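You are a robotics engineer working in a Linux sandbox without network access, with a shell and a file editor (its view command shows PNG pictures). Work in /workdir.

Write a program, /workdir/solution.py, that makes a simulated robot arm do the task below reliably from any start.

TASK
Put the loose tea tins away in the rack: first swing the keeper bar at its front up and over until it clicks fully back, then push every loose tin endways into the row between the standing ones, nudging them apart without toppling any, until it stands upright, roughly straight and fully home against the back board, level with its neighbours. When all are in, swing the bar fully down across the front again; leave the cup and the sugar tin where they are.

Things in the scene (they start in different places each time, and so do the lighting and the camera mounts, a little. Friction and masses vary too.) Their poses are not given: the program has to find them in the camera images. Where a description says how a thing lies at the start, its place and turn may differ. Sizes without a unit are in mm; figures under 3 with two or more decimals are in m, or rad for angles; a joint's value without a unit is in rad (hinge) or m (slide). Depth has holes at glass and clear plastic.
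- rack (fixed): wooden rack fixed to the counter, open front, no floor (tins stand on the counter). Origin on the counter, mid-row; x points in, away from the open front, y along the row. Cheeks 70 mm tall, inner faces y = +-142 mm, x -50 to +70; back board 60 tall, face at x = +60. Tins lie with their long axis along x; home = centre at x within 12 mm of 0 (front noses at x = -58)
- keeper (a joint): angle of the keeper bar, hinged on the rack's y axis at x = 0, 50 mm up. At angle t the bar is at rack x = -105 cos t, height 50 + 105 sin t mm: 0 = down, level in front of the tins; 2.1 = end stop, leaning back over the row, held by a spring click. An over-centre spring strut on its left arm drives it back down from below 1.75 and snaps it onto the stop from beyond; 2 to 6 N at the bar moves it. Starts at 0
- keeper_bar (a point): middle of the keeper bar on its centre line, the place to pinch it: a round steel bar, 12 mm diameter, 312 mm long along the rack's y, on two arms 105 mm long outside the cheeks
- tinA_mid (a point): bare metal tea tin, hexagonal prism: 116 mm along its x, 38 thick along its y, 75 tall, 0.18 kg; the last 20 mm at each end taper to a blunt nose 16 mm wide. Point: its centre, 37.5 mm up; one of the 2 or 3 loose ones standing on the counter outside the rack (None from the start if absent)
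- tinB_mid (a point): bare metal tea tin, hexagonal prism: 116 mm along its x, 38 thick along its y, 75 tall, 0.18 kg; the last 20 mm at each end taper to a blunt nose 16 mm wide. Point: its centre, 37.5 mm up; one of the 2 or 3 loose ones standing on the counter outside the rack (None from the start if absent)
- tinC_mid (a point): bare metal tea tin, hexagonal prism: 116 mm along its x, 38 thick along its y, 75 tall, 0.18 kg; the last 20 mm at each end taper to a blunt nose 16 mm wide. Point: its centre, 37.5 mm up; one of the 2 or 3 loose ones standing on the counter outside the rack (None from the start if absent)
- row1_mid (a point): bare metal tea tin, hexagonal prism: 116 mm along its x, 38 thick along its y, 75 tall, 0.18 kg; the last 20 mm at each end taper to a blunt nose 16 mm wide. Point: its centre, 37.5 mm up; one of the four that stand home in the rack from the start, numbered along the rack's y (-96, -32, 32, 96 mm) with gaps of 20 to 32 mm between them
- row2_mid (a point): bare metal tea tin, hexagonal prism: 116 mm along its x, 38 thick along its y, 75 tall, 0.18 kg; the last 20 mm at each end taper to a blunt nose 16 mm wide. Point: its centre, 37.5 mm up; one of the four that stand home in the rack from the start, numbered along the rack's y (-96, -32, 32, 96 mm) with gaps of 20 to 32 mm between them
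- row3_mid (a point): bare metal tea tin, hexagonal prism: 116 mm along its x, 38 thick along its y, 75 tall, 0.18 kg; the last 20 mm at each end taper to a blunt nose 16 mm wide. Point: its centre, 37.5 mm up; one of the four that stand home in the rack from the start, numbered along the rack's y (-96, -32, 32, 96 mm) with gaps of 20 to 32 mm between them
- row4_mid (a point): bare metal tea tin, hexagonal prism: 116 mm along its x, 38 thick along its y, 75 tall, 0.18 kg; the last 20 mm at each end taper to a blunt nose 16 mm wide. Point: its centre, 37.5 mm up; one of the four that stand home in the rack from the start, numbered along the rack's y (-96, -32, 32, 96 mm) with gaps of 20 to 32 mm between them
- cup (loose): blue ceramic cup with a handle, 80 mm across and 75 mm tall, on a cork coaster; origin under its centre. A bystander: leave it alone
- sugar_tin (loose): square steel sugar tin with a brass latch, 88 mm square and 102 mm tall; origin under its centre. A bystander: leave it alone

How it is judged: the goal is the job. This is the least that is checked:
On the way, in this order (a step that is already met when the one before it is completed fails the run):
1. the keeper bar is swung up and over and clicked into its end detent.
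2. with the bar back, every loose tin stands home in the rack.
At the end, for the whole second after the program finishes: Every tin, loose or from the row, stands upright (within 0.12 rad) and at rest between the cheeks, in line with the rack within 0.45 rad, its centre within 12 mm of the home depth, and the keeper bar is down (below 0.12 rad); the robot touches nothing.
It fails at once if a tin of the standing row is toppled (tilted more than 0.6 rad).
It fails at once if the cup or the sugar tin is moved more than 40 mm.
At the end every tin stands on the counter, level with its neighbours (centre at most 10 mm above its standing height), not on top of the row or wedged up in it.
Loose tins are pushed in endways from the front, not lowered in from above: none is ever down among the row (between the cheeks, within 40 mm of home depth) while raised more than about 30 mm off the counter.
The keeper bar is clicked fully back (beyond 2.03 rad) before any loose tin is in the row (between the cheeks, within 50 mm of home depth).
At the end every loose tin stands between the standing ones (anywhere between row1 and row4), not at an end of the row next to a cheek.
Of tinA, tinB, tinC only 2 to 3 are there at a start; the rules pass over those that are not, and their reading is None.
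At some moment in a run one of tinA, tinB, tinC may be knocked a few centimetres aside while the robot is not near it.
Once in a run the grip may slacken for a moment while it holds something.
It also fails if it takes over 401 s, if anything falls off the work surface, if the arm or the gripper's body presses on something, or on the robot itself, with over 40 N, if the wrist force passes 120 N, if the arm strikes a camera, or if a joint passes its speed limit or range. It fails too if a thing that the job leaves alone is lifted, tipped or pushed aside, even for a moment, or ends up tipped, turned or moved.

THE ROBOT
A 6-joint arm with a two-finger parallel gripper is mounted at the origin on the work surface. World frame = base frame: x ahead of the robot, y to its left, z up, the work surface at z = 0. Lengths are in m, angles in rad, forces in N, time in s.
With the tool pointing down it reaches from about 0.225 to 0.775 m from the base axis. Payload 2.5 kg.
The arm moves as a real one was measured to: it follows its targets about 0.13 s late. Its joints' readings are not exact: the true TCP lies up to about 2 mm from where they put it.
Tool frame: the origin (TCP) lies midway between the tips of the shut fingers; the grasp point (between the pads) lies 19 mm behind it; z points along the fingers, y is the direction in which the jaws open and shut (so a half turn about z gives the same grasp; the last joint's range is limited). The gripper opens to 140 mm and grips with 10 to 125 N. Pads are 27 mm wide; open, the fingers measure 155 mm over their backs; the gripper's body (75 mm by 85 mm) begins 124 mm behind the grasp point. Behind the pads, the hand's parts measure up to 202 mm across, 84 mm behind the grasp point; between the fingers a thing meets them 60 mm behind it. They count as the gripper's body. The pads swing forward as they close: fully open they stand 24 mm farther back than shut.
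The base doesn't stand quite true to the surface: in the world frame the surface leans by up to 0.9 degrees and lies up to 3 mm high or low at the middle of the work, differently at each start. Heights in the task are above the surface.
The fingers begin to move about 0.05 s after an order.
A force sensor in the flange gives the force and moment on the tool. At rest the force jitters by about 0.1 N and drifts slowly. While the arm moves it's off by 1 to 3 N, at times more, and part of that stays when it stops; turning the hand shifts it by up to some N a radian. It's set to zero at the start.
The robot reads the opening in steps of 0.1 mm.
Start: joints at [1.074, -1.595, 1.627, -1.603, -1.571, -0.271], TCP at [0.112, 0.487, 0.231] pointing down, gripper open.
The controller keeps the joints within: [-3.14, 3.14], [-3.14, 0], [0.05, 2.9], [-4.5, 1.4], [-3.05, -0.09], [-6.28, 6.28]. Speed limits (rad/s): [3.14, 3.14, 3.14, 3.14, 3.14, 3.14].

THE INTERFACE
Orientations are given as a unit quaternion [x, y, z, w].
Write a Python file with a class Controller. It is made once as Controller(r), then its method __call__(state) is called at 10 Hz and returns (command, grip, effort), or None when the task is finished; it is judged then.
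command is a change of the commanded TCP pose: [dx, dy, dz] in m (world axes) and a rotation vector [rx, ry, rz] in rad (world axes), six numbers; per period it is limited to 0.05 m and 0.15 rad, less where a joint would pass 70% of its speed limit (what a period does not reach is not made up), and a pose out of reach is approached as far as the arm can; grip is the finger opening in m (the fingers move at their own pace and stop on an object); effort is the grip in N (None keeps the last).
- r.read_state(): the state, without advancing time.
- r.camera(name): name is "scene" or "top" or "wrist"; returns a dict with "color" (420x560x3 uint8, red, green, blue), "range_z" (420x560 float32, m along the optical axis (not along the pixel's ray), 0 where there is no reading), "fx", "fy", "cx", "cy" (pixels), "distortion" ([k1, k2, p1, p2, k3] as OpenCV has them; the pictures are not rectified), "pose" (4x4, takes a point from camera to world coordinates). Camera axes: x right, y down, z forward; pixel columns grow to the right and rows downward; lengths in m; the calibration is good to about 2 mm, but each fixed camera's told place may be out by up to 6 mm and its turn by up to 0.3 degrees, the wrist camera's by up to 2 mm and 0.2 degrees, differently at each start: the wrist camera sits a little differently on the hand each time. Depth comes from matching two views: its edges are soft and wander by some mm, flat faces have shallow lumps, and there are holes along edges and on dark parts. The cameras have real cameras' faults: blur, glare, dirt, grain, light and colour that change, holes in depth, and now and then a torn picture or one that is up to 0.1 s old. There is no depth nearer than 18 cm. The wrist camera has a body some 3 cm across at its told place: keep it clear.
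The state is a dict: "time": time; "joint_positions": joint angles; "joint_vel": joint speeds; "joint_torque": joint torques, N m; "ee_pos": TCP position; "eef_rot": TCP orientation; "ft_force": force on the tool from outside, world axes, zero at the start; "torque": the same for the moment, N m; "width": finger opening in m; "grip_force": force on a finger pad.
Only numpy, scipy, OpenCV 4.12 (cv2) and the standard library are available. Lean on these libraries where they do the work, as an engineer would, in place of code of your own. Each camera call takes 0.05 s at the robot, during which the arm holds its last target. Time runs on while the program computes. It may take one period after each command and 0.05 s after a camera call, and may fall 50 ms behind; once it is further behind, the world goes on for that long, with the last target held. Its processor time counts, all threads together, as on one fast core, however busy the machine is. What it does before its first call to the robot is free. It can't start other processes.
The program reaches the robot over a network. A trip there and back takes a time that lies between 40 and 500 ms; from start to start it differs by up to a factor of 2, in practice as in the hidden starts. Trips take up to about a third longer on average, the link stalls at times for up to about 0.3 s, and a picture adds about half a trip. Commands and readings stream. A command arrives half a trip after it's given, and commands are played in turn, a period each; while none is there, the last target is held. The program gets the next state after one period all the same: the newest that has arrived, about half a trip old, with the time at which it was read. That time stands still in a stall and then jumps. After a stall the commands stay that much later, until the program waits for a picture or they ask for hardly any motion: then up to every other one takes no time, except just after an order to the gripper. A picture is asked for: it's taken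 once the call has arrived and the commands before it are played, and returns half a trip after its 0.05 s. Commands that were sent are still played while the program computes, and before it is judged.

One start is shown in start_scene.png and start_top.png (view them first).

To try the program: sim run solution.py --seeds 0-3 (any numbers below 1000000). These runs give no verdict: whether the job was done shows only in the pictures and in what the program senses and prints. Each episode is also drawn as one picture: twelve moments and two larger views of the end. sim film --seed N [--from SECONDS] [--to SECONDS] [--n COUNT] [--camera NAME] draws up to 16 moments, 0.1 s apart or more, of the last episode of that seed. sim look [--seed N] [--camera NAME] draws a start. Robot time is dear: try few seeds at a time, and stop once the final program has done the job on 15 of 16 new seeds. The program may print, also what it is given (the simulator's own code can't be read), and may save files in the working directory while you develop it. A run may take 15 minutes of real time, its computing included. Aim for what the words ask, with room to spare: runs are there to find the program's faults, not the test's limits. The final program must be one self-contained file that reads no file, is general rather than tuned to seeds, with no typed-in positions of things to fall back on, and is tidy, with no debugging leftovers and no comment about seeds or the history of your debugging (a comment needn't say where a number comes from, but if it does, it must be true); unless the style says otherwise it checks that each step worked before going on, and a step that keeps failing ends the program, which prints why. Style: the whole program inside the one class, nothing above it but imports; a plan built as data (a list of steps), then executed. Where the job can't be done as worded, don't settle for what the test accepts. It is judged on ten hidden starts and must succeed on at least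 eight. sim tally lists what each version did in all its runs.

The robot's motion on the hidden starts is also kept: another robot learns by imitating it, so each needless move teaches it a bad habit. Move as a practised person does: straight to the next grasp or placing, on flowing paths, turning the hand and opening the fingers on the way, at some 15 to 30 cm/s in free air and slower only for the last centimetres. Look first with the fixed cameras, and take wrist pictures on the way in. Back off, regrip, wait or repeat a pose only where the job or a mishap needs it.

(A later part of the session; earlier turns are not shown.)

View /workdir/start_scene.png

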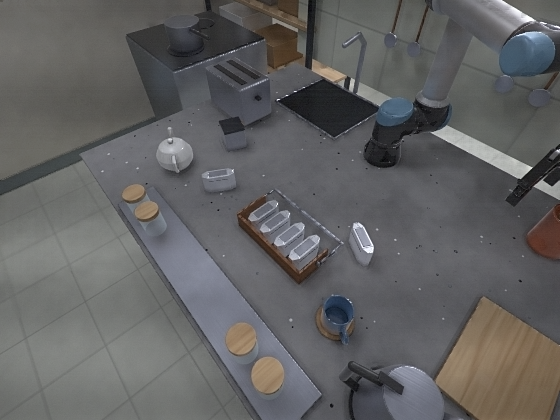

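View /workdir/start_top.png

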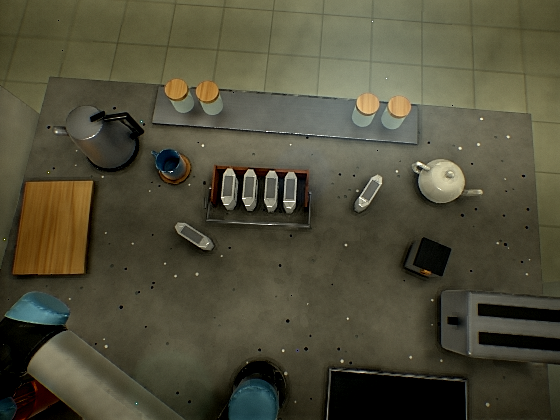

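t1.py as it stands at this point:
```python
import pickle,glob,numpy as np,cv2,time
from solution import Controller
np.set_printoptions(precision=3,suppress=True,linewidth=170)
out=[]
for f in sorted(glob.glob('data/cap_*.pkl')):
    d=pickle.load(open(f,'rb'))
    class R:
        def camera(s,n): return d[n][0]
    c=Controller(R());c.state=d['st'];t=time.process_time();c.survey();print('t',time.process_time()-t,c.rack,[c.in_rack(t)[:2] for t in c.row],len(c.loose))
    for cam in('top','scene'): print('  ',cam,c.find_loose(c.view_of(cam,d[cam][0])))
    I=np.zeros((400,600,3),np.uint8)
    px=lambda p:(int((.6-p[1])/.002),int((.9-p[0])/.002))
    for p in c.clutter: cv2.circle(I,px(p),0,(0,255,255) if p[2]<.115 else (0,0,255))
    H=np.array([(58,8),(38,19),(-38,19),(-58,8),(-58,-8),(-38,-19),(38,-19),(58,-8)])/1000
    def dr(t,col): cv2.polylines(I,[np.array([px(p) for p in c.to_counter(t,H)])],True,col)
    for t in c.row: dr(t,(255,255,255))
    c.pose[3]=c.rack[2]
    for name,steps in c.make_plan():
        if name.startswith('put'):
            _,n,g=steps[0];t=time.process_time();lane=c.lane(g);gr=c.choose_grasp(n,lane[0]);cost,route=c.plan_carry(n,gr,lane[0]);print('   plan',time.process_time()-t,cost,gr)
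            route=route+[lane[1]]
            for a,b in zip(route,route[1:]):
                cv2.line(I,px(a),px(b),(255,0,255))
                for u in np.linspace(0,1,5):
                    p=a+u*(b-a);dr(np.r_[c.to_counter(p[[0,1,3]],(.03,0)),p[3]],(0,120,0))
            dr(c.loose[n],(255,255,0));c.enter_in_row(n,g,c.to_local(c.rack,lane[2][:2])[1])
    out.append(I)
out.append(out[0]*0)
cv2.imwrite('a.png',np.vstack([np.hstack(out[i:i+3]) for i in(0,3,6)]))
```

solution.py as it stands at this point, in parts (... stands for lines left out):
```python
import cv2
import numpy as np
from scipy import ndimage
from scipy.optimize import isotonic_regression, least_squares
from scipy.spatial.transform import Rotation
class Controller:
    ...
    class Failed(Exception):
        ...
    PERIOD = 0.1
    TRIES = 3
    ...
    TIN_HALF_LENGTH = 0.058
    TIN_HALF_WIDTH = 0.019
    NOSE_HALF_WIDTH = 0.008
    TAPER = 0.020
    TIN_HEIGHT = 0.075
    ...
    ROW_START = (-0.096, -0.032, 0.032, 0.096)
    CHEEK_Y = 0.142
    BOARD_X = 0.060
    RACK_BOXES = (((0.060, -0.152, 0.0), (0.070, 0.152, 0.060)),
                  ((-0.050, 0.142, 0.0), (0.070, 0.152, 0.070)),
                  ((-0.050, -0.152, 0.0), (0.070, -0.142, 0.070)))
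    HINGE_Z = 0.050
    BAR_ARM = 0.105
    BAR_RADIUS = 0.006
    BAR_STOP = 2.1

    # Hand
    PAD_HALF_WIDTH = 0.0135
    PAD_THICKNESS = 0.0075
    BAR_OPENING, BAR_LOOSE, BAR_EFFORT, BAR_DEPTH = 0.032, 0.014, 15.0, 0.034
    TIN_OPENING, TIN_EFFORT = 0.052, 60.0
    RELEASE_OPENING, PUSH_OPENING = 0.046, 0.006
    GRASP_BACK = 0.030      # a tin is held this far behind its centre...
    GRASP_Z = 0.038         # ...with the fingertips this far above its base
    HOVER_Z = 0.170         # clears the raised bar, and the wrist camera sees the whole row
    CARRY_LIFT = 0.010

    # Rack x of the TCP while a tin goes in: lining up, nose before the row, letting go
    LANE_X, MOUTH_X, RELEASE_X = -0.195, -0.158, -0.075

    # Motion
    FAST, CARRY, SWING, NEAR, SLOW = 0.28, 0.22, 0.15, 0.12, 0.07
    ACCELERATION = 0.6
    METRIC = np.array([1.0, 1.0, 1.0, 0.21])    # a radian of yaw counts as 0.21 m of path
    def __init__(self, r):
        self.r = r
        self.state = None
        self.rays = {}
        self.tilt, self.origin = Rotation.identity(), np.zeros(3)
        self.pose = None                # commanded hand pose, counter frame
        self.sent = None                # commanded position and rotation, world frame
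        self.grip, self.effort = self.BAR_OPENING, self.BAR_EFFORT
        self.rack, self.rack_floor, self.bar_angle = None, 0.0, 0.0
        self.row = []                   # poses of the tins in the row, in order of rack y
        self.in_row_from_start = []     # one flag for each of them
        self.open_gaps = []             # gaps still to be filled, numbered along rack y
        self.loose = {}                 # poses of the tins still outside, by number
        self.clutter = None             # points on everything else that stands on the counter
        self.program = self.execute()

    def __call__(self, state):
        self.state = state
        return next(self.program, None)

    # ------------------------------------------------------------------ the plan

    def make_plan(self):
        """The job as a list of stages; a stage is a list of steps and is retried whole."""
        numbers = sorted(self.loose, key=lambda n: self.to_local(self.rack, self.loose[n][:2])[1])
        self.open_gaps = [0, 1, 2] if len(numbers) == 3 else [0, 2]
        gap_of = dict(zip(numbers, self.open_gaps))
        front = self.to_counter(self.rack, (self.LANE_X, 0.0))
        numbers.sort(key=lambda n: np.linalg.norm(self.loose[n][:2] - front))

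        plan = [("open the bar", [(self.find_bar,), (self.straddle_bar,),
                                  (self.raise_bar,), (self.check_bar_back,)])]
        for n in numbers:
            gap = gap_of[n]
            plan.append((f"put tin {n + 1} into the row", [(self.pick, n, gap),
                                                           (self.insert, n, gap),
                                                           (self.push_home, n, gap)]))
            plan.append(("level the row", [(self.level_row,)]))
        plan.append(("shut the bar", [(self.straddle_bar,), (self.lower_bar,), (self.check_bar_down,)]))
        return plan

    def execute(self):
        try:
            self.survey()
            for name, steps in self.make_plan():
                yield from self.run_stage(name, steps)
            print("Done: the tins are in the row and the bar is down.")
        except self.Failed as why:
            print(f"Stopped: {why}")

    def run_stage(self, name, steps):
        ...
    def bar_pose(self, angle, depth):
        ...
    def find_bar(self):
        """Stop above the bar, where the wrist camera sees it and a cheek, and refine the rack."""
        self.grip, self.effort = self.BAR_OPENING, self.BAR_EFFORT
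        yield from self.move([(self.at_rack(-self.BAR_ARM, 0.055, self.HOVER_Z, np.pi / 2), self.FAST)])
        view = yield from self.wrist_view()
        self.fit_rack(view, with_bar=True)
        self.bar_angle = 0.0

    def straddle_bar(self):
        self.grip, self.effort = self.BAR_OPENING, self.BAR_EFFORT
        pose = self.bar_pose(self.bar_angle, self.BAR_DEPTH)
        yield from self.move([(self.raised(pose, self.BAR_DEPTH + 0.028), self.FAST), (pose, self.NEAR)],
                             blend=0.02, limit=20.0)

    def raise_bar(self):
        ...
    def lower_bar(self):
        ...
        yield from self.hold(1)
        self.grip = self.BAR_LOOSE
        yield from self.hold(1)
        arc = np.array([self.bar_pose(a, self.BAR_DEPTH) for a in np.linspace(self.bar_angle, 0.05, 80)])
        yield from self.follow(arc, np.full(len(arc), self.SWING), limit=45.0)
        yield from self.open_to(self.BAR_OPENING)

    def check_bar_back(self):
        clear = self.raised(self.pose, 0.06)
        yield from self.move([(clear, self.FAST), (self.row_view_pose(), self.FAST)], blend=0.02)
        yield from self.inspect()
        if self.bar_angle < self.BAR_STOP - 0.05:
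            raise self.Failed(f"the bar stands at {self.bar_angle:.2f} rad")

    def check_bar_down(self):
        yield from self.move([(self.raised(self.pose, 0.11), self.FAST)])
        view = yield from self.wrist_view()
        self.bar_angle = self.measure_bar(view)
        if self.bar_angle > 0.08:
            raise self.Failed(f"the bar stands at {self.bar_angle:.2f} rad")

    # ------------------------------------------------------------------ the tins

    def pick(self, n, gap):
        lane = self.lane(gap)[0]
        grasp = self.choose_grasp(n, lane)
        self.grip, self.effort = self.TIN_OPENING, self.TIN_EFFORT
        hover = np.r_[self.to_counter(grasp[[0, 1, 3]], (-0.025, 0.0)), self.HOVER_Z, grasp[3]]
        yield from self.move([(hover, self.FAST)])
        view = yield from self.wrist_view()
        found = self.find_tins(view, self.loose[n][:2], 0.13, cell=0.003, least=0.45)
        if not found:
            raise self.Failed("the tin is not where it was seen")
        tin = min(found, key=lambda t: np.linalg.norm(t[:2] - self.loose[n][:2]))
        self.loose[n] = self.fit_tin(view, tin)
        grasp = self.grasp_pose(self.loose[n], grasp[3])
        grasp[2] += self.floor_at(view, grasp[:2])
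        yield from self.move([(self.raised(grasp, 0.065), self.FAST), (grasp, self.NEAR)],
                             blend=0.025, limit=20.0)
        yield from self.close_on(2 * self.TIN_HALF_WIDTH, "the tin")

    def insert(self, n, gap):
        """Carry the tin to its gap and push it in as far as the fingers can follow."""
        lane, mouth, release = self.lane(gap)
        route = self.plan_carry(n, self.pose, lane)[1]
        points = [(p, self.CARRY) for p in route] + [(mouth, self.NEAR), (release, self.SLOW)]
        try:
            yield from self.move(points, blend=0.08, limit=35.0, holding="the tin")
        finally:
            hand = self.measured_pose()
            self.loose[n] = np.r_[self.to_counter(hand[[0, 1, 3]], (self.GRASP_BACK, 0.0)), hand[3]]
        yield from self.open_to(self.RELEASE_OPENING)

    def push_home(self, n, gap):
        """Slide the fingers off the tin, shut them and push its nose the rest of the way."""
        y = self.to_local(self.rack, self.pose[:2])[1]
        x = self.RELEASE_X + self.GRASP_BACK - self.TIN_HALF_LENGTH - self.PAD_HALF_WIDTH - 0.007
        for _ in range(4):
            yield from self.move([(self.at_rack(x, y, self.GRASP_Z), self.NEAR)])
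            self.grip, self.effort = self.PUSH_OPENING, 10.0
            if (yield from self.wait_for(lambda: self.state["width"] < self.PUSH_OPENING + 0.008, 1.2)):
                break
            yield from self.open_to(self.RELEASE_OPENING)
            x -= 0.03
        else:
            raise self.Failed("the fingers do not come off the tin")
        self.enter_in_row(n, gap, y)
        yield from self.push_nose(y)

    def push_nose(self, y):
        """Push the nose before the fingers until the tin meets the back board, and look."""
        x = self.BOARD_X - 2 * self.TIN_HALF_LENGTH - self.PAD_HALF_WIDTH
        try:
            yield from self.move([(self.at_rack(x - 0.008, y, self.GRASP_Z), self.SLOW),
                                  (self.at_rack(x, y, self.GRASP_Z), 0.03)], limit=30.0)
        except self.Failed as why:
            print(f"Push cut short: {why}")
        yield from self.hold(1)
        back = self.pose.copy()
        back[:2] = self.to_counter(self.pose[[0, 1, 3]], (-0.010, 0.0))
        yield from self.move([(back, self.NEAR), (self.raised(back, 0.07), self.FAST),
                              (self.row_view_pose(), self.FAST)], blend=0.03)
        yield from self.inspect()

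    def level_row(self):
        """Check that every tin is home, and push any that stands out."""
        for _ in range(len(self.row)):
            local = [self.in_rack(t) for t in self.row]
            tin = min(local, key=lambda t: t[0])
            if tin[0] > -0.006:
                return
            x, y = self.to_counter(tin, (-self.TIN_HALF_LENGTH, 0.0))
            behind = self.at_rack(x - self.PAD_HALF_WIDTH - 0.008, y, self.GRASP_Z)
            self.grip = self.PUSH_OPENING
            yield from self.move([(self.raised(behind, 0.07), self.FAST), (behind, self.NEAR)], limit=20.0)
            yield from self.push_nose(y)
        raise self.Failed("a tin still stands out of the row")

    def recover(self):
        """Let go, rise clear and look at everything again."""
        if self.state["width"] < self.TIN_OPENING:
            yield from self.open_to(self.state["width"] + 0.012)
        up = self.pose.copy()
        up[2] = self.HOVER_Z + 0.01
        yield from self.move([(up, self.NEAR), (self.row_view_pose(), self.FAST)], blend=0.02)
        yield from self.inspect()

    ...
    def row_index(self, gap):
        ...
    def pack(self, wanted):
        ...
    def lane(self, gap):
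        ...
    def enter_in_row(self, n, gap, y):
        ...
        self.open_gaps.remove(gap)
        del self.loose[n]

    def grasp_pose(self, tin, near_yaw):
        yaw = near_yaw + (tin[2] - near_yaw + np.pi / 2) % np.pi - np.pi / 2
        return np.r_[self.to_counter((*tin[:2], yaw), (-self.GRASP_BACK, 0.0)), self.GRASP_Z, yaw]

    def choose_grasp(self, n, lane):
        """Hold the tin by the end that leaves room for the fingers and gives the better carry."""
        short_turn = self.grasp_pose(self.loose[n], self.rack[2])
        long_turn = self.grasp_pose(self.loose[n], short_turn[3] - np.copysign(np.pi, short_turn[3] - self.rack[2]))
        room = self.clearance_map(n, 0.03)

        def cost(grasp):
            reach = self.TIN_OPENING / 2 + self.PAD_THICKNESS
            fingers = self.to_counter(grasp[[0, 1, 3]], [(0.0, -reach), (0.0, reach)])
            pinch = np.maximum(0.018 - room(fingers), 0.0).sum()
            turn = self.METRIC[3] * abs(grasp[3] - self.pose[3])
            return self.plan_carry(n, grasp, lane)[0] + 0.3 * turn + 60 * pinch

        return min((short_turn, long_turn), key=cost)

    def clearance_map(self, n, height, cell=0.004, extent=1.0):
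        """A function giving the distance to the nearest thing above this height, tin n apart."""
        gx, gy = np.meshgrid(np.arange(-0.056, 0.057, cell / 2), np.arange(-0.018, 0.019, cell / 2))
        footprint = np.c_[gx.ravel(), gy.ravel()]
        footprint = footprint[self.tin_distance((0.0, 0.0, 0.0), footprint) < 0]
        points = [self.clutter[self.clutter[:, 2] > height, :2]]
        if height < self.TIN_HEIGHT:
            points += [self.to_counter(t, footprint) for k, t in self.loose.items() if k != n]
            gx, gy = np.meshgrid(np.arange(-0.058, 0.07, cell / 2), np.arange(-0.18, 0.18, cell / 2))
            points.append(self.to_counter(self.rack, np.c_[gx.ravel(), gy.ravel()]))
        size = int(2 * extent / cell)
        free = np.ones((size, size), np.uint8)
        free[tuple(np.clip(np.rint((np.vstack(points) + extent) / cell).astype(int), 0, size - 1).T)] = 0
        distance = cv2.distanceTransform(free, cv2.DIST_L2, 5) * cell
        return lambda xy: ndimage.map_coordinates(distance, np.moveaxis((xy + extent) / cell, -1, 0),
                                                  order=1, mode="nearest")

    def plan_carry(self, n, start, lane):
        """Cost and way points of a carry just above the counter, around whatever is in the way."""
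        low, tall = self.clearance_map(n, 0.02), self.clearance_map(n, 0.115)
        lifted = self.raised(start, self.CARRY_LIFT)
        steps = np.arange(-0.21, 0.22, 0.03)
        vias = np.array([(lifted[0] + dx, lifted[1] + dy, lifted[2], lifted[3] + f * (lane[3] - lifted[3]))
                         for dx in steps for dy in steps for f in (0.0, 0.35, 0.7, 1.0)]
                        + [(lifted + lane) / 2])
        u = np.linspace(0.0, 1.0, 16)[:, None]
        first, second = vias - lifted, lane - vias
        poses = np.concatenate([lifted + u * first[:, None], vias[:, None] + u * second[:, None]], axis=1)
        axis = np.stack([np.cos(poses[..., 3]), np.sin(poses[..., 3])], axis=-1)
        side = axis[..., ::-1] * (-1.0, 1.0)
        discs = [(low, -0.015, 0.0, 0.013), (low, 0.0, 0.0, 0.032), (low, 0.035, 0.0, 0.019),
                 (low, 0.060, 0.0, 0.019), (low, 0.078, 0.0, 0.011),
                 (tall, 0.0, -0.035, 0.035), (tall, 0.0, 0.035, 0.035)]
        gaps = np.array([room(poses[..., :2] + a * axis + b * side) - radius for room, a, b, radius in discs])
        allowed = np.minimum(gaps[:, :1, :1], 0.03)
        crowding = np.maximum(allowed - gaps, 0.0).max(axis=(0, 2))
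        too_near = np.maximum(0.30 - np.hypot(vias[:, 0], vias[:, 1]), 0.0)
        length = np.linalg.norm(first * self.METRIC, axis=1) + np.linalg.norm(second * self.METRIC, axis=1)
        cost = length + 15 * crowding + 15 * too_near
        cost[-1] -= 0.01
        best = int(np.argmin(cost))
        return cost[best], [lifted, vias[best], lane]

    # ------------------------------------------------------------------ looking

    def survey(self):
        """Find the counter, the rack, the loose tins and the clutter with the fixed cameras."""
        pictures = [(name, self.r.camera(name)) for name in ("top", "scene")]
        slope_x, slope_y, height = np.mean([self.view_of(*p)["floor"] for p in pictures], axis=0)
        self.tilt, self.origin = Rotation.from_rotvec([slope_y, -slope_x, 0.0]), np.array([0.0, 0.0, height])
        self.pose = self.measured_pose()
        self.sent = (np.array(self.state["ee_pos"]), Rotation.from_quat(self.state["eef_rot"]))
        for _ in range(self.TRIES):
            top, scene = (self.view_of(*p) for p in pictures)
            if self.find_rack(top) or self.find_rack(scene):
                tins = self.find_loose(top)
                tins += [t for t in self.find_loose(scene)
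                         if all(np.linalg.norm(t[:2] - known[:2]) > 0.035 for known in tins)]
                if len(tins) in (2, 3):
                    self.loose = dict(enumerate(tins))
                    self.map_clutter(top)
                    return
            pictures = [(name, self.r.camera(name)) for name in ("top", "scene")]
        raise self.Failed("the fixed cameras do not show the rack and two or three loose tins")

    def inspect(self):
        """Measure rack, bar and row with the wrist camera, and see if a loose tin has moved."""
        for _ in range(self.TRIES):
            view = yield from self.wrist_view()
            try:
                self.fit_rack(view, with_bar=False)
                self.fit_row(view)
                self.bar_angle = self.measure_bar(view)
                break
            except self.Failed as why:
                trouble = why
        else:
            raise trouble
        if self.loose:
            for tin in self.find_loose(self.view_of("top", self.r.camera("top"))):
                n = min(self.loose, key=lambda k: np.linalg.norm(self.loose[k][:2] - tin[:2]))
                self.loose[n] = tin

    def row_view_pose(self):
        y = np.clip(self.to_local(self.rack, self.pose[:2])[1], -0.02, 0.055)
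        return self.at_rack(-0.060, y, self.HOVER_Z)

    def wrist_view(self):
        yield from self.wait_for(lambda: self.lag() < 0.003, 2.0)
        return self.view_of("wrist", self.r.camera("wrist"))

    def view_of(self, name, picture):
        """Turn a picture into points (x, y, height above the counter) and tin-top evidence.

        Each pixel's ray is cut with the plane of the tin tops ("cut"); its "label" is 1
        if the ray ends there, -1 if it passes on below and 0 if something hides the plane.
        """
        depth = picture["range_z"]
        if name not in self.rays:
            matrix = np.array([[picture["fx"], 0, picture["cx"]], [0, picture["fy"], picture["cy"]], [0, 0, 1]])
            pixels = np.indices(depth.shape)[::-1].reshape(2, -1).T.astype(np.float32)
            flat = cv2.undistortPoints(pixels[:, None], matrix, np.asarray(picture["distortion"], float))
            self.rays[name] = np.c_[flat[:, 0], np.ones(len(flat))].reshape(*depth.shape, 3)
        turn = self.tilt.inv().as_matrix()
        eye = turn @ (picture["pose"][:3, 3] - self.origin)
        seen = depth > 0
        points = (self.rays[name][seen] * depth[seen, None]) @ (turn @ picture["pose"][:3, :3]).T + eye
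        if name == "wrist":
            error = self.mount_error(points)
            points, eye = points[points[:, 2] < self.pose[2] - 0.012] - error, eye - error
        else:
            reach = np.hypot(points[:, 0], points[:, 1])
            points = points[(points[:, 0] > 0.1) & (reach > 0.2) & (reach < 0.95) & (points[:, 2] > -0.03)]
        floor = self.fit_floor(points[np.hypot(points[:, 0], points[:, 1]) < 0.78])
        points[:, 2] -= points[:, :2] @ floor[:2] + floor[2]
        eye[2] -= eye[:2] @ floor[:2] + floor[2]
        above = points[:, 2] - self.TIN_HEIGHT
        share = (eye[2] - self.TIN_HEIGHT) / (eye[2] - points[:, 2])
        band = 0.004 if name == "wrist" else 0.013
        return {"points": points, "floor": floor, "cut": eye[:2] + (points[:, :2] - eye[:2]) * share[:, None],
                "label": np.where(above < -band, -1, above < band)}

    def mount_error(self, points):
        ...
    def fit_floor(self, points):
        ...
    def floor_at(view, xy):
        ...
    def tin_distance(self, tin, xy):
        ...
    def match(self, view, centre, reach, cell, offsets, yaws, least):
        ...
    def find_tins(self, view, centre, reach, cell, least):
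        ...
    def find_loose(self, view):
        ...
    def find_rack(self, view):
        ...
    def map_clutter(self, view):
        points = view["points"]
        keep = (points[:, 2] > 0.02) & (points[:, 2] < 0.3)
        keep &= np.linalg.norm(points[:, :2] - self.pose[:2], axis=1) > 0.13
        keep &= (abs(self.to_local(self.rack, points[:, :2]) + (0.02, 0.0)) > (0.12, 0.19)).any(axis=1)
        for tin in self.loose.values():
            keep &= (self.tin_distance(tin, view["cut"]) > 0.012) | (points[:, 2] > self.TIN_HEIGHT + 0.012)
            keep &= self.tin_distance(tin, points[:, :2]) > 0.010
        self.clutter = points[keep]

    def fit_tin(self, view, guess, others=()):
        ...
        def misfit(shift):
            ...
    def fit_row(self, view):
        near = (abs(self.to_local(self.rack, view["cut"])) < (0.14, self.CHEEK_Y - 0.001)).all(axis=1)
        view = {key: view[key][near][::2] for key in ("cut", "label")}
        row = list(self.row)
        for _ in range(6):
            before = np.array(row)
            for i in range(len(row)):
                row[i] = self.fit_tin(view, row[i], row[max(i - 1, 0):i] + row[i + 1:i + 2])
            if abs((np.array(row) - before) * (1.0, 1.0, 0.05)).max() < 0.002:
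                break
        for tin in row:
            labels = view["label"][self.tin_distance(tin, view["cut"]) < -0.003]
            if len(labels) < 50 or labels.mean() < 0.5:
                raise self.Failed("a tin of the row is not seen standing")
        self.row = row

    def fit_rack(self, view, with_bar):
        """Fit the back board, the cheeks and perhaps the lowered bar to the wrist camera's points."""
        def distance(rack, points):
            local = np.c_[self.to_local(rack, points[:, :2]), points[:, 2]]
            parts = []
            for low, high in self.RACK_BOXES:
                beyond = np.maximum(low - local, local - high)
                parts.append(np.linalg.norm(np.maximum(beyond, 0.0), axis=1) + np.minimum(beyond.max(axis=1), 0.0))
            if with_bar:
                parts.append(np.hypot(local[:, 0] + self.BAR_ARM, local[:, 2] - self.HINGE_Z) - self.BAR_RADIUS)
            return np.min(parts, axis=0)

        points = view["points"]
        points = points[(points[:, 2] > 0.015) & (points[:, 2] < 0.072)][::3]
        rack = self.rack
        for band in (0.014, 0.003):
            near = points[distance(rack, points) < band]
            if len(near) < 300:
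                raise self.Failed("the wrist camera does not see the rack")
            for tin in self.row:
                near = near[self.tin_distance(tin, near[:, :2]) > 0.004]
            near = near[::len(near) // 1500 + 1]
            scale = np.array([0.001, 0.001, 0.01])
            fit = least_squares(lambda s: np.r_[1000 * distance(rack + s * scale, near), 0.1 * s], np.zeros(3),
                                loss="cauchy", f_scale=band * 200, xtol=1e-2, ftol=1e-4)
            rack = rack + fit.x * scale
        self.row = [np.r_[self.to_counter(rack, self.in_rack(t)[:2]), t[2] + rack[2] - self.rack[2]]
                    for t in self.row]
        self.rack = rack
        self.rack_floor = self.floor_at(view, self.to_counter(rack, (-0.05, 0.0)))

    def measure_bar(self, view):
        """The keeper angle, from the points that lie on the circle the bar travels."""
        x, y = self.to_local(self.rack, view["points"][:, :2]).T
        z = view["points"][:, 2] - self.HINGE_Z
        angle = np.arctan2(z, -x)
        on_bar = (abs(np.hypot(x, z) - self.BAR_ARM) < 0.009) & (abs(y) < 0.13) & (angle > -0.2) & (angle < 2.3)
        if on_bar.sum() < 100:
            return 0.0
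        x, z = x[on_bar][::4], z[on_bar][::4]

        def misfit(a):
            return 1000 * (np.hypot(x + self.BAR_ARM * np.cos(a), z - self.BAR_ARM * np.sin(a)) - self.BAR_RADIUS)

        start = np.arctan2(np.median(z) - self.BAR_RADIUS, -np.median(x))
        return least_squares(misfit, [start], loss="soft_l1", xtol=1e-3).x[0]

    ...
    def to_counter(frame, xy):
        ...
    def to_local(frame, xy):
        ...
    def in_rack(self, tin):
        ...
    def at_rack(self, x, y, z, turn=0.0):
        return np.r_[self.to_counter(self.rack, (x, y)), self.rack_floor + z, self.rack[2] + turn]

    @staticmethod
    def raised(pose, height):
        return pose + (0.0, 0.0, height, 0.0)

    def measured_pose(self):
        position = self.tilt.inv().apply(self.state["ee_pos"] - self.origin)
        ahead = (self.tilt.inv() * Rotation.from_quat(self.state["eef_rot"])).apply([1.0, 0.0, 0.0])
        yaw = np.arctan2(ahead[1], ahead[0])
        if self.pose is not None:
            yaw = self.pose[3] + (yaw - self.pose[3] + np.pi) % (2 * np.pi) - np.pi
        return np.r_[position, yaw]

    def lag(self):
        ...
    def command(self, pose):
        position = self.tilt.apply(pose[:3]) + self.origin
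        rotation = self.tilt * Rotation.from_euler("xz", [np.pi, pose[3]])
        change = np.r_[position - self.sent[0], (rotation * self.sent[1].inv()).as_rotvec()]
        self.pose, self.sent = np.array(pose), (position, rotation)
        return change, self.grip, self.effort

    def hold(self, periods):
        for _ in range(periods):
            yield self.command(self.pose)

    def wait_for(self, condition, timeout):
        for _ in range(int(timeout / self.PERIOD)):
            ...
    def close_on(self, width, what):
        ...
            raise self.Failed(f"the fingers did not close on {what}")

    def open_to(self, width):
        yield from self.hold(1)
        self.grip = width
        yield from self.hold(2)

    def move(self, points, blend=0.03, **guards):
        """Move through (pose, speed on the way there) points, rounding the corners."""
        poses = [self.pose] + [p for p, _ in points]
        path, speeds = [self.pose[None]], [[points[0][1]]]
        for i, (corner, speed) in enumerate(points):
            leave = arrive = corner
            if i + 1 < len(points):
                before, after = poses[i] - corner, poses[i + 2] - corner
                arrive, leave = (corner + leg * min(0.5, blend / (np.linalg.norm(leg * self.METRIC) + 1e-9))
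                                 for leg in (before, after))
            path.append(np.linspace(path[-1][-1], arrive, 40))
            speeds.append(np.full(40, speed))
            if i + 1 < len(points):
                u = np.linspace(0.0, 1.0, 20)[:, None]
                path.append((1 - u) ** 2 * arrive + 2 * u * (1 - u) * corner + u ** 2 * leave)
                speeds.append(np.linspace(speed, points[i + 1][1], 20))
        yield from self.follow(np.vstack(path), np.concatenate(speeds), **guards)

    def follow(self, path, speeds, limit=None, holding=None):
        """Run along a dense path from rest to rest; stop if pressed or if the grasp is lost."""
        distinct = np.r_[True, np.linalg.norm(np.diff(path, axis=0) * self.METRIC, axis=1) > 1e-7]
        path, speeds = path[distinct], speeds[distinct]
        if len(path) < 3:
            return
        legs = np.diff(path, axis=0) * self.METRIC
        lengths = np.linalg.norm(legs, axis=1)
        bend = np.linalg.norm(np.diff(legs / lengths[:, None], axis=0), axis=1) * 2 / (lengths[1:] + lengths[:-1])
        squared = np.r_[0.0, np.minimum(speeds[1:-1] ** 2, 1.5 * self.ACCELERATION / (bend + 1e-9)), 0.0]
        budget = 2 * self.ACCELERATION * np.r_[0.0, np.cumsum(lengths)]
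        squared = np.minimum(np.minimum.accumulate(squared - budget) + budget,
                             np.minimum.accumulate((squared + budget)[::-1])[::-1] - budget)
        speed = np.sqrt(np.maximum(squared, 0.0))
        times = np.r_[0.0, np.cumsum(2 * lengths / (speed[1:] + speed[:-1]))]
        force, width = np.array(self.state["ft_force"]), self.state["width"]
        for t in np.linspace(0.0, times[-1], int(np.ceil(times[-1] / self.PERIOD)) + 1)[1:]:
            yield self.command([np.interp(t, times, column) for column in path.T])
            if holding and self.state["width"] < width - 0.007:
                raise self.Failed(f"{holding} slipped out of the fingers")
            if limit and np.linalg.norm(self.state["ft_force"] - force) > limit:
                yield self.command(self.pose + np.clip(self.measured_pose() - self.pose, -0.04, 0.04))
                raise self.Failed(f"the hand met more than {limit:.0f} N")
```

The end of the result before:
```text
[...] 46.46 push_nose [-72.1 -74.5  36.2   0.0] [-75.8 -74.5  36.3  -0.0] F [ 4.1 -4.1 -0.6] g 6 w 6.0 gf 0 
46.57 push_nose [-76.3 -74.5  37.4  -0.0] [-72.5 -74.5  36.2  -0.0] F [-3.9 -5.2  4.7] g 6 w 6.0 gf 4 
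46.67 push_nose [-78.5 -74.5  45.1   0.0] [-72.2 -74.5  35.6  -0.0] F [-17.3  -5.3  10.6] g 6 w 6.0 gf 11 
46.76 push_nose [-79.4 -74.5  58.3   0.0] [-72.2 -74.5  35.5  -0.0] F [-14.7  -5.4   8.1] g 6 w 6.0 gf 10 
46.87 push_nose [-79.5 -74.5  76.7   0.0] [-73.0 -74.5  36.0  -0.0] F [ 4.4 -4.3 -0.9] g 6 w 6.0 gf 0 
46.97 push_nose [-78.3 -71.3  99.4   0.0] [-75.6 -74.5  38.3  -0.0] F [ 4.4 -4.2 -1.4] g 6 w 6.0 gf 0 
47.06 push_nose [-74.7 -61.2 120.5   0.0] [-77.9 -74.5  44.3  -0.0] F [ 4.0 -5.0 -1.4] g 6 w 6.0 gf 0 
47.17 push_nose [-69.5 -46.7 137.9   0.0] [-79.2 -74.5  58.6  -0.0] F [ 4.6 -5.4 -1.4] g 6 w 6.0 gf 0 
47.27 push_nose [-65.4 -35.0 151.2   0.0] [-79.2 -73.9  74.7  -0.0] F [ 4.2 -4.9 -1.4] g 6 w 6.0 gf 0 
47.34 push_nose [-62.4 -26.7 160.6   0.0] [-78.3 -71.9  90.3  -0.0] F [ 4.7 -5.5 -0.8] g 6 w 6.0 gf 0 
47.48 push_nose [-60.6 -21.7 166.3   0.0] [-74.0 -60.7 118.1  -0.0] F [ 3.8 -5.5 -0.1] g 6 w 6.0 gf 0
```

```bash
cd /workdir; python3 - <<'E'
s=open('solution.py').read()
def rep(start,end,new):
    global s
    a=s.index(start);b=s.index(end,a);s=s[:a]+new+s[b:]
def sub(a,b):
    global s
    assert s.count(a)==1,(a,s.count(a));s=s.replace(a,b)
sub("0.032, 0.014, 15.0, 0.034","0.032, 0.015, 15.0, 0.034")
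sub("TIN_OPENING, TIN_EFFORT = 0.052, 60.0","TIN_OPENING, TIN_EFFORT = 0.050, 60.0")
sub("""        self.program =""","""        self.top_error = np.zeros(2)    # how far the top camera misplaces things
        self.program =""")
rep("    def make_plan(","    def execute(",'''    def make_plan(self):
        """The job as a list of stages; a stage is a list of steps and is retried whole.

        The nearest tin goes first. Of three it takes the middle gap, so that the others
        have a solid row to slide along; they take the outer gaps, each on its own side.
        """
        front = self.to_counter(self.rack, (self.LANE_X, 0.0))
        order = sorted(self.loose, key=lambda n: np.linalg.norm(self.loose[n][:2] - front))
        right, left = sorted(order[-2:], key=lambda n: self.in_rack(self.loose[n])[1])
        gaps = [{right: 0, left: 2}.get(n, 1) for n in order]
        self.open_gaps = list(gaps)

        plan = [("find the bar", [(self.find_bar,)]),
                ("swing the bar back", [(self.straddle_bar,), (self.raise_bar,), (self.check_bar_back,)])]
        for n, gap in zip(order, gaps):
            plan += [(f"put tin {n + 1} into the row",
                      [(self.pick, n, gap), (self.insert, n, gap), (self.push_home, n, gap)]),
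                     ("level the row", [(self.inspect,), (self.level_row,)])]
        plan.append(("swing the bar down", [(self.straddle_bar,), (self.lower_bar,), (self.check_bar_down,)]))
        return plan

''')
rep("        self.fit_rack(view, with_bar=True)","    def straddle_bar(",'''        from_top = self.rack
        self.fit_rack(view)
        self.top_error += from_top[:2] - self.rack[:2]
        self.clutter[:, :2] -= from_top[:2] - self.rack[:2]

''')
rep("    def check_bar_back(","    # ------------------------------------------------------------------ the tins",'''    def check_bar_back(self):
        yield from self.move([(self.hovering(self.pose), self.FAST), (self.row_view_pose(), self.FAST)], blend=0.015)
        yield from self.inspect()
        if self.bar_angle != self.BAR_STOP:
            raise self.Failed("the bar is not on its stop")

    def check_bar_down(self):
        yield from self.move([(self.raised(self.pose, 0.11), self.FAST)])
        angle = self.measure_bar((yield from self.wrist_view()))
        if angle is None or angle > 0.08:
            raise self.Failed("the bar is not down")

''')
rep("    def pick(","    def push_home(",'''    def pick(self, n, gap):
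        """Look at the tin on the way in, again if it has moved, and grip it near one end."""
        self.grip, self.effort = self.TIN_OPENING, self.TIN_EFFORT
        for _ in range(self.TRIES):
            expected = self.loose[n][:2]
            grasp = self.choose_grasp(n, gap)
            yield from self.move([(self.hovering(self.ahead(grasp, -0.025)), self.FAST)])
            view = yield from self.wrist_view()
            found = self.find_tins(view, expected, 0.15, cell=0.003, least=0.4)
            if not found:
                raise self.Failed("the tin is not where it was seen")
            self.loose[n] = self.fit_tin(view, min(found, key=lambda t: np.linalg.norm(t[:2] - expected)))
            if np.linalg.norm(self.loose[n][:2] - expected) < 0.025:
                break
        grasp = self.grasp_pose(self.loose[n], grasp[3])
        grasp[2] += self.floor_at(view, grasp[:2])
        yield from self.move([(self.raised(grasp, 0.07), self.FAST), (grasp, self.NEAR)], blend=0.025, limit=20.0)
        yield from self.close_on(2 * self.TIN_HALF_WIDTH, "the tin")

    def insert(self, n, gap):
        """Carry the tin to its gap and push it in as far as the fingers can follow."""
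        lane, mouth, release = self.lane(gap)
        _, route, blend = self.plan_carry(n, self.pose, lane, mouth)
        points = [(p, self.CARRY) for p in route] + [(mouth, self.NEAR), (release, self.SLOW)]
        try:
            yield from self.move(points, blend=blend, limit=40.0, holding="the tin")
        except self.Failed:
            yield from self.set_down(n)
            raise
        self.loose[n] = self.ahead(self.pose, self.GRASP_BACK)[[0, 1, 3]]
        yield from self.open_to(self.RELEASE_OPENING)

    def set_down(self, n):
        """After a mishap: draw a tin that is still held out of the row and stand it on the counter."""
        yield from self.hold(4)
        x, y = self.to_local(self.rack, self.pose[:2])
        if self.state["width"] > self.TIN_HALF_WIDTH:
            if x > self.MOUTH_X and abs(y) < self.CHEEK_Y:
                yield from self.move([(self.at_rack(self.MOUTH_X, y, self.GRASP_Z + 0.002), self.SLOW)])
            down = np.r_[self.pose[:2], self.rack_floor + self.GRASP_Z + 0.002, self.pose[3]]
            yield from self.move([(down, self.SLOW)], limit=15.0)
        self.loose[n] = self.ahead(self.pose, self.GRASP_BACK)[[0, 1, 3]]

''')
rep("    def push_nose(","    def level_row(",'''    def push_nose(self, y):
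        """Push the nose before the fingers until the tin meets the back board, then rise over the row."""
        x = self.BOARD_X - 2 * self.TIN_HALF_LENGTH - self.PAD_HALF_WIDTH
        try:
            yield from self.move([(self.at_rack(x - 0.008, y, self.GRASP_Z), self.SLOW),
                                  (self.at_rack(x, y, self.GRASP_Z), self.SLOW / 2)], limit=45.0)
        except self.Failed as why:
            print(f"A push was cut short: {why}")
        yield from self.hold(1)
        back = self.ahead(self.pose, -0.010)
        yield from self.move([(back, self.NEAR), (self.raised(back, 0.07), self.FAST),
                              (self.row_view_pose(), self.FAST)])

''')
sub("""            yield from self.push_nose(y)
        raise""","""            yield from self.push_nose(y)
            yield from self.inspect()
        raise""")
rep("        up = self.pose.copy()","        yield from self.inspect()",'''        yield from self.move([(self.hovering(self.pose), self.NEAR), (self.row_view_pose(), self.FAST)], blend=0.015)
''')
rep("    def choose_grasp(","    def clearance_map(",'''    def choose_grasp(self, n, gap):
        """Hold the tin by the end that leaves room for the hand and gives the better carry."""
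        lane, mouth, _ = self.lane(gap)
        near_end = self.grasp_pose(self.loose[n], self.rack[2])
        far_end = self.grasp_pose(self.loose[n], near_end[3] - np.copysign(np.pi, near_end[3] - self.rack[2]))
        rooms = self.clearance_map(n, self.LOW), self.clearance_map(n, self.TALL)

        def cost(grasp):
            reach = self.TIN_OPENING / 2 + self.PAD_THICKNESS
            fingers = self.to_counter(grasp[[0, 1, 3]], [(0.0, -reach), (0.0, reach)])
            squeeze = np.maximum(0.016 - rooms[0](fingers), 0.0).sum()
            squeeze += np.maximum(0.055 - rooms[1](fingers), 0.0).sum()
            turn = self.METRIC[3] * abs(grasp[3] - self.pose[3])
            return self.plan_carry(n, grasp, lane, mouth, rooms)[0] + 0.5 * turn + 60 * squeeze

        return min((near_end, far_end), key=cost)

''')
rep("    def plan_carry(","    # ------------------------------------------------------------------ looking",'''    def plan_carry(self, n, start, lane, mouth, rooms=None):
        """Cost, way points and corner blend of the carry to the lane.

        The tin skims the counter, where a slip does no harm, and curves around what is
        in the way. Only if it is hemmed in is it lifted over.
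        """
        low, tall = rooms or (self.clearance_map(n, self.LOW), self.clearance_map(n, self.TALL))
        blend = 0.12
        lifted = self.raised(start, self.CARRY_LIFT)
        steps = np.arange(-0.21, 0.22, 0.035)
        vias = np.array([(lifted + lane) / 2] + [lifted + (dx, dy, 0.0, share * (lane[3] - lifted[3]))
                                                 for dx in steps for dy in steps for share in (0.0, 0.35, 0.7, 1.0)])
        paths = np.concatenate(self.rounded(np.broadcast_arrays(start, lifted, vias, lane, mouth), blend, 6))
        travelled = np.cumsum(np.linalg.norm(np.diff(paths, axis=0, prepend=paths[:1]) * self.METRIC, axis=-1), axis=0)
        forward = np.stack([np.cos(paths[..., 3]), np.sin(paths[..., 3])], axis=-1)
        sideways = forward[..., ::-1] * (-1.0, 1.0)
        # Discs (ahead, aside, radius) that cover the tin with the fingers, and the knuckles above.
        discs = [(low, -0.018, 0.0, 0.011), (low, 0.0, 0.0, 0.034), (low, 0.035, 0.0, 0.019),
                 (low, 0.062, 0.0, 0.019), (low, 0.079, 0.0, 0.011),
                 (tall, 0.0, -0.03, 0.04), (tall, 0.0, 0.03, 0.04)]
        clear = np.array([room(paths[..., :2] + a * forward + b * sideways) - r for room, a, b, r in discs])
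        wanted = np.minimum(clear[:, :1] + 0.1 * travelled, clear[:, -1:] + 0.1 * (travelled[-1] - travelled))
        crowding = np.maximum(np.minimum(wanted, 0.03) - clear, 0.0)
        crowding = (crowding / np.maximum(clear + 0.01, 0.005)).max(axis=(0, 1))
        inward = np.maximum(0.28 - np.hypot(paths[..., 0], paths[..., 1]).min(axis=0), 0.0)
        cost = travelled[-1] + 0.4 * crowding + 10 * inward
        cost[0] -= 0.02
        best = int(np.argmin(cost))
        over = travelled[-1, 0] + 0.35
        if over < cost[best]:
            return over, [self.raised(start, 0.14), self.raised(lane, 0.13), lane], 0.025
        return cost[best], [lifted, vias[best], lane], blend

''')
sub("    CARRY_LIFT = 0.010\n","    CARRY_LIFT = 0.010\n    LOW, TALL = 0.020, 0.115    # heights from which things are in the way of tin and knuckles\n")
sub("(points[:, 2] > 0.02) & (points[:, 2] < 0.3)","(points[:, 2] > self.LOW) & (points[:, 2] < 0.3)")
rep("    def inspect(","    def row_view_pose(",'''    def inspect(self):
        """See if a loose tin has moved, and measure bar, rack and row with the wrist camera."""
        if self.loose:
            self.track_loose(self.view_of("top", self.r.camera("top")))
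        for attempt in range(1, self.TRIES + 1):
            try:
                view = yield from self.wrist_view()
                angle = self.measure_bar(view) or 0.0
                self.bar_angle = self.BAR_STOP if angle > self.BAR_STOP - 0.06 else angle
                self.fit_rack(view)
                self.fit_row(view)
                return
            except self.Failed:
                if attempt == self.TRIES:
                    raise

    def track_loose(self, view):
        """Update the loose tins that show in the view; those that the arm hides stay as they were."""
        for n, old in self.loose.items():
            for tin in self.find_tins(view, old[:2], 0.22, cell=0.005, least=0.65):
                if n == min(self.loose, key=lambda k: np.linalg.norm(self.loose[k][:2] - tin[:2])):
                    self.loose[n] = self.fit_tin(view, tin)
                    break

''')
rep("    def wrist_view(","    def view_of(",'''    def wrist_view(self):
        """Let the arm arrive, making up any motion that its controller cut short, and take a picture."""
        for _ in range(self.TRIES):
            self.state = self.r.read_state()
            if (yield from self.wait_for(lambda: self.lag() < 0.004, 2.0)):
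                return self.view_of("wrist", self.r.camera("wrist"))
            goal = self.pose
            self.rebase()
            yield from self.move([(goal, self.NEAR)])
        raise self.Failed("the arm does not reach its viewing pose")

''')
rep("        self.pose = self.measured_pose()\n        self.sent","        for _ in range",'''        self.rebase()
''')
sub("    def hold(self",'''    def rebase(self):
        """Take the resting arm's pose as the commanded one."""
        self.pose = self.measured_pose()
        self.sent = (np.array(self.state["ee_pos"]), Rotation.from_quat(self.state["eef_rot"]))

    def hold(self''')
sub("""        seen = depth > 0
""","""        if name == "top":
            eye[:2] -= self.top_error
        seen = depth > 0
""")
sub("row[max(i - 1, 0):i] + row[i + 1:i + 2])","row[max(i - 1, 0):i] + row[i + 1:i + 2] + outside)")
sub("        row = list(self.row)\n","        row = list(self.row)\n        outside = [t for t in self.loose.values() if self.in_rack(t)[0] > -0.13]\n")
sub('''view, with_bar):
        """Fit the back board, the cheeks and perhaps the lowered bar to the wrist camera's points."""
''','''view):
        """Fit the back board, the cheeks and the bar, at its known angle, to the wrist camera's points."""
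        bar = (-self.BAR_ARM * np.cos(self.bar_angle), self.HINGE_Z + self.BAR_ARM * np.sin(self.bar_angle))

''')
sub('''            if with_bar:
                parts.append(np.hypot(local[:, 0] + self.BAR_ARM, local[:, 2] - self.HINGE_Z) - self.BAR_RADIUS)
''','''            parts.append(np.hypot(local[:, 0] - bar[0], local[:, 2] - bar[1]) - self.BAR_RADIUS)
''')
sub("points[(points[:, 2] > 0.015) & (points[:, 2] < 0.072)][::3]","points[(points[:, 2] > 0.015) & (abs(points[:, 2] - self.TIN_HEIGHT) > 0.003)][::3]")
sub("near = near[self.tin_distance(tin, near[:, :2]) > 0.004]","near = near[(self.tin_distance(tin, near[:, :2]) > 0.004) | (near[:, 2] > self.TIN_HEIGHT + 0.01)]")
sub("""        if on_bar.sum() < 100:
            return 0.0""","""        if on_bar.sum() < 300:
            return None""")
sub('circle the bar travels."""','circle the bar travels; None if unseen."""')
sub("    def measured_pose(self",'''    def hovering(self, pose):
        return np.r_[pose[:2], self.rack_floor + self.HOVER_Z, pose[3]]

    @staticmethod
    def ahead(pose, distance):
        return pose + (distance * np.cos(pose[3]), distance * np.sin(pose[3]), 0.0, 0.0)

    def measured_pose(self''')
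rep("    def move(self","    def follow(",'''    def rounded(self, poses, blend, count):
        """The straight pieces and rounded corners, in turn, of the path through these poses."""
        u = np.linspace(0.0, 1.0, 2 * count).reshape(-1, *[1] * poses[0].ndim)
        pieces, leave = [], poses[0]
        for before, corner, after in zip(poses, poses[1:], poses[2:]):
            legs = np.array([before - corner, after - corner])
            lengths = np.linalg.norm(legs * self.METRIC, axis=-1, keepdims=True)
            pieces_end, next_start = corner + legs * np.minimum(0.5, blend / (lengths + 1e-9))
            pieces += [np.linspace(leave, pieces_end, count),
                       (1 - u) ** 2 * pieces_end + 2 * u * (1 - u) * corner + u ** 2 * next_start]
            leave = next_start
        return pieces + [np.linspace(leave, poses[-1], count)]

    def move(self, points, blend=0.03, **guards):
        """Move through (pose, speed on the way there) points, rounding the corners."""
        pieces = self.rounded([self.pose] + [pose for pose, _ in points], blend, 60)
        speeds = [np.linspace(points[i // 2][1], points[(i + 1) // 2][1], len(piece))
                  for i, piece in enumerate(pieces)]
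        yield from self.follow(np.vstack(pieces), np.concatenate(speeds), **guards)

'''.replace('pieces_end','enter').replace('next_start','onward'))
open('solution.py','w').write(s)
t=open('t1.py').read()
a=t.index("lane=c.lane(g)");b=t.index("            dr(c.loose")
t=t[:a]+'''lane=c.lane(g);gr=c.choose_grasp(n,g);t=time.process_time()-t;cost,route,bl=c.plan_carry(n,gr,*lane[:2]);print('   plan %.2f %.2f'%(t,cost),gr,bl)
            P=np.vstack(c.rounded([gr]+route+[lane[1]],bl,4))
            for a,b in zip(P,P[1:]): cv2.line(I,px(a),px(b),(255,0,255))
            for p in P[::2]: dr(np.r_[c.to_counter(p[[0,1,3]],(.03,0)),p[3]],(0,120,0) if bl>.1 else (0,0,160))
'''+t[b:]
t=t.replace("    for cam in('top','scene'): print","    #")
open('t1.py','w').write(t)
E
OMP_NUM_THREADS=1 python3 t1.py
```

View /workdir/a.png

```text
t 0.40791628 [ 0.667 -0.004 -0.104] [array([-0.   , -0.095]), array([ 0.001, -0.033]), array([-0.   ,  0.032]), array([0.   , 0.096])] 3
   plan 0.04 0.42 [ 0.561 -0.25   0.038 -1.399] 0.12
   plan 0.03 0.27 [ 0.458  0.341  0.038 -0.057] 0.12
   plan 0.04 0.31 [ 0.307 -0.302  0.038  0.068] 0.12
t 0.403222706 [ 0.679 -0.135  0.019] [array([-0.   , -0.096]), array([ 0.   , -0.033]), array([-0.   ,  0.033]), array([0.   , 0.095])] 2
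   plan 0.04 0.29 [ 0.462 -0.164  0.038 -1.286] 0.12
   plan 0.04 0.45 [0.317 0.273 0.038 1.025] 0.12
t 0.4062582579999998 [ 0.626  0.086 -0.107] [array([ 0.   , -0.094]), array([-0.001, -0.031]), array([0.002, 0.03 ]), array([-0.001,  0.095])] 3
   plan 0.03 0.26 [0.391 0.324 0.038 0.445] 0.12
   plan 0.03 0.47 [ 0.32  -0.263  0.038 -0.372] 0.12
   plan 0.03 0.53 [ 0.577 -0.344  0.038 -1.41 ] 0.12
t 0.3887220980000001 [0.562 0.116 0.108] [array([-0.001, -0.095]), array([ 0.002, -0.033]), array([0.   , 0.034]), array([-0.001,  0.094])] 2
   plan 0.03 0.32 [ 0.371  0.382  0.038 -0.902] 0.12
   plan 0.03 0.40 [ 0.47  -0.303  0.038 -0.794] 0.12
t 0.3872541869999999 [ 0.638  0.07  -0.016] [array([-0.   , -0.093]), array([ 0.001, -0.035]), array([-0.001,  0.035]), array([0.   , 0.093])] 2
   plan 0.04 0.45 [ 0.419 -0.267  0.038 -1.627] 0.12
   plan 0.04 0.52 [ 0.623 -0.243  0.038 -0.968] 0.12
t 0.41209043600000017 [ 0.673 -0.063 -0.098] [array([-0.001, -0.097]), array([ 0.001, -0.032]), array([0.001, 0.033]), array([-0.001,  0.097])] 2
   plan 0.04 0.50 [ 0.492 -0.464  0.038 -1.339] 0.12
   plan 0.04 0.50 [ 0.435  0.483  0.038 -0.782] 0.12
t 0.4256634309999998 [ 0.648  0.009 -0.07 ] [array([-0.001, -0.094]), array([ 0.002, -0.033]), array([0.   , 0.031]), array([-0.001,  0.096])] 3
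   plan 0.04 0.29 [0.53  0.225 0.038 0.48 ] 0.12
   plan 0.04 0.42 [ 0.35  -0.24   0.038  0.923] 0.12
   plan 0.04 0.59 [ 0.49  -0.472  0.038 -0.697] 0.12
t 0.4023125949999997 [ 0.597  0.007 -0.049] [array([-0.   , -0.097]), array([-0.001, -0.03 ]), array([0.001, 0.033]), array([-0.001,  0.095])] 2
   plan 0.04 0.32 [ 0.52   0.261  0.038 -0.539] 0.12
   plan 0.04 0.26 [ 0.399 -0.24   0.038 -0.812] 0.12
```

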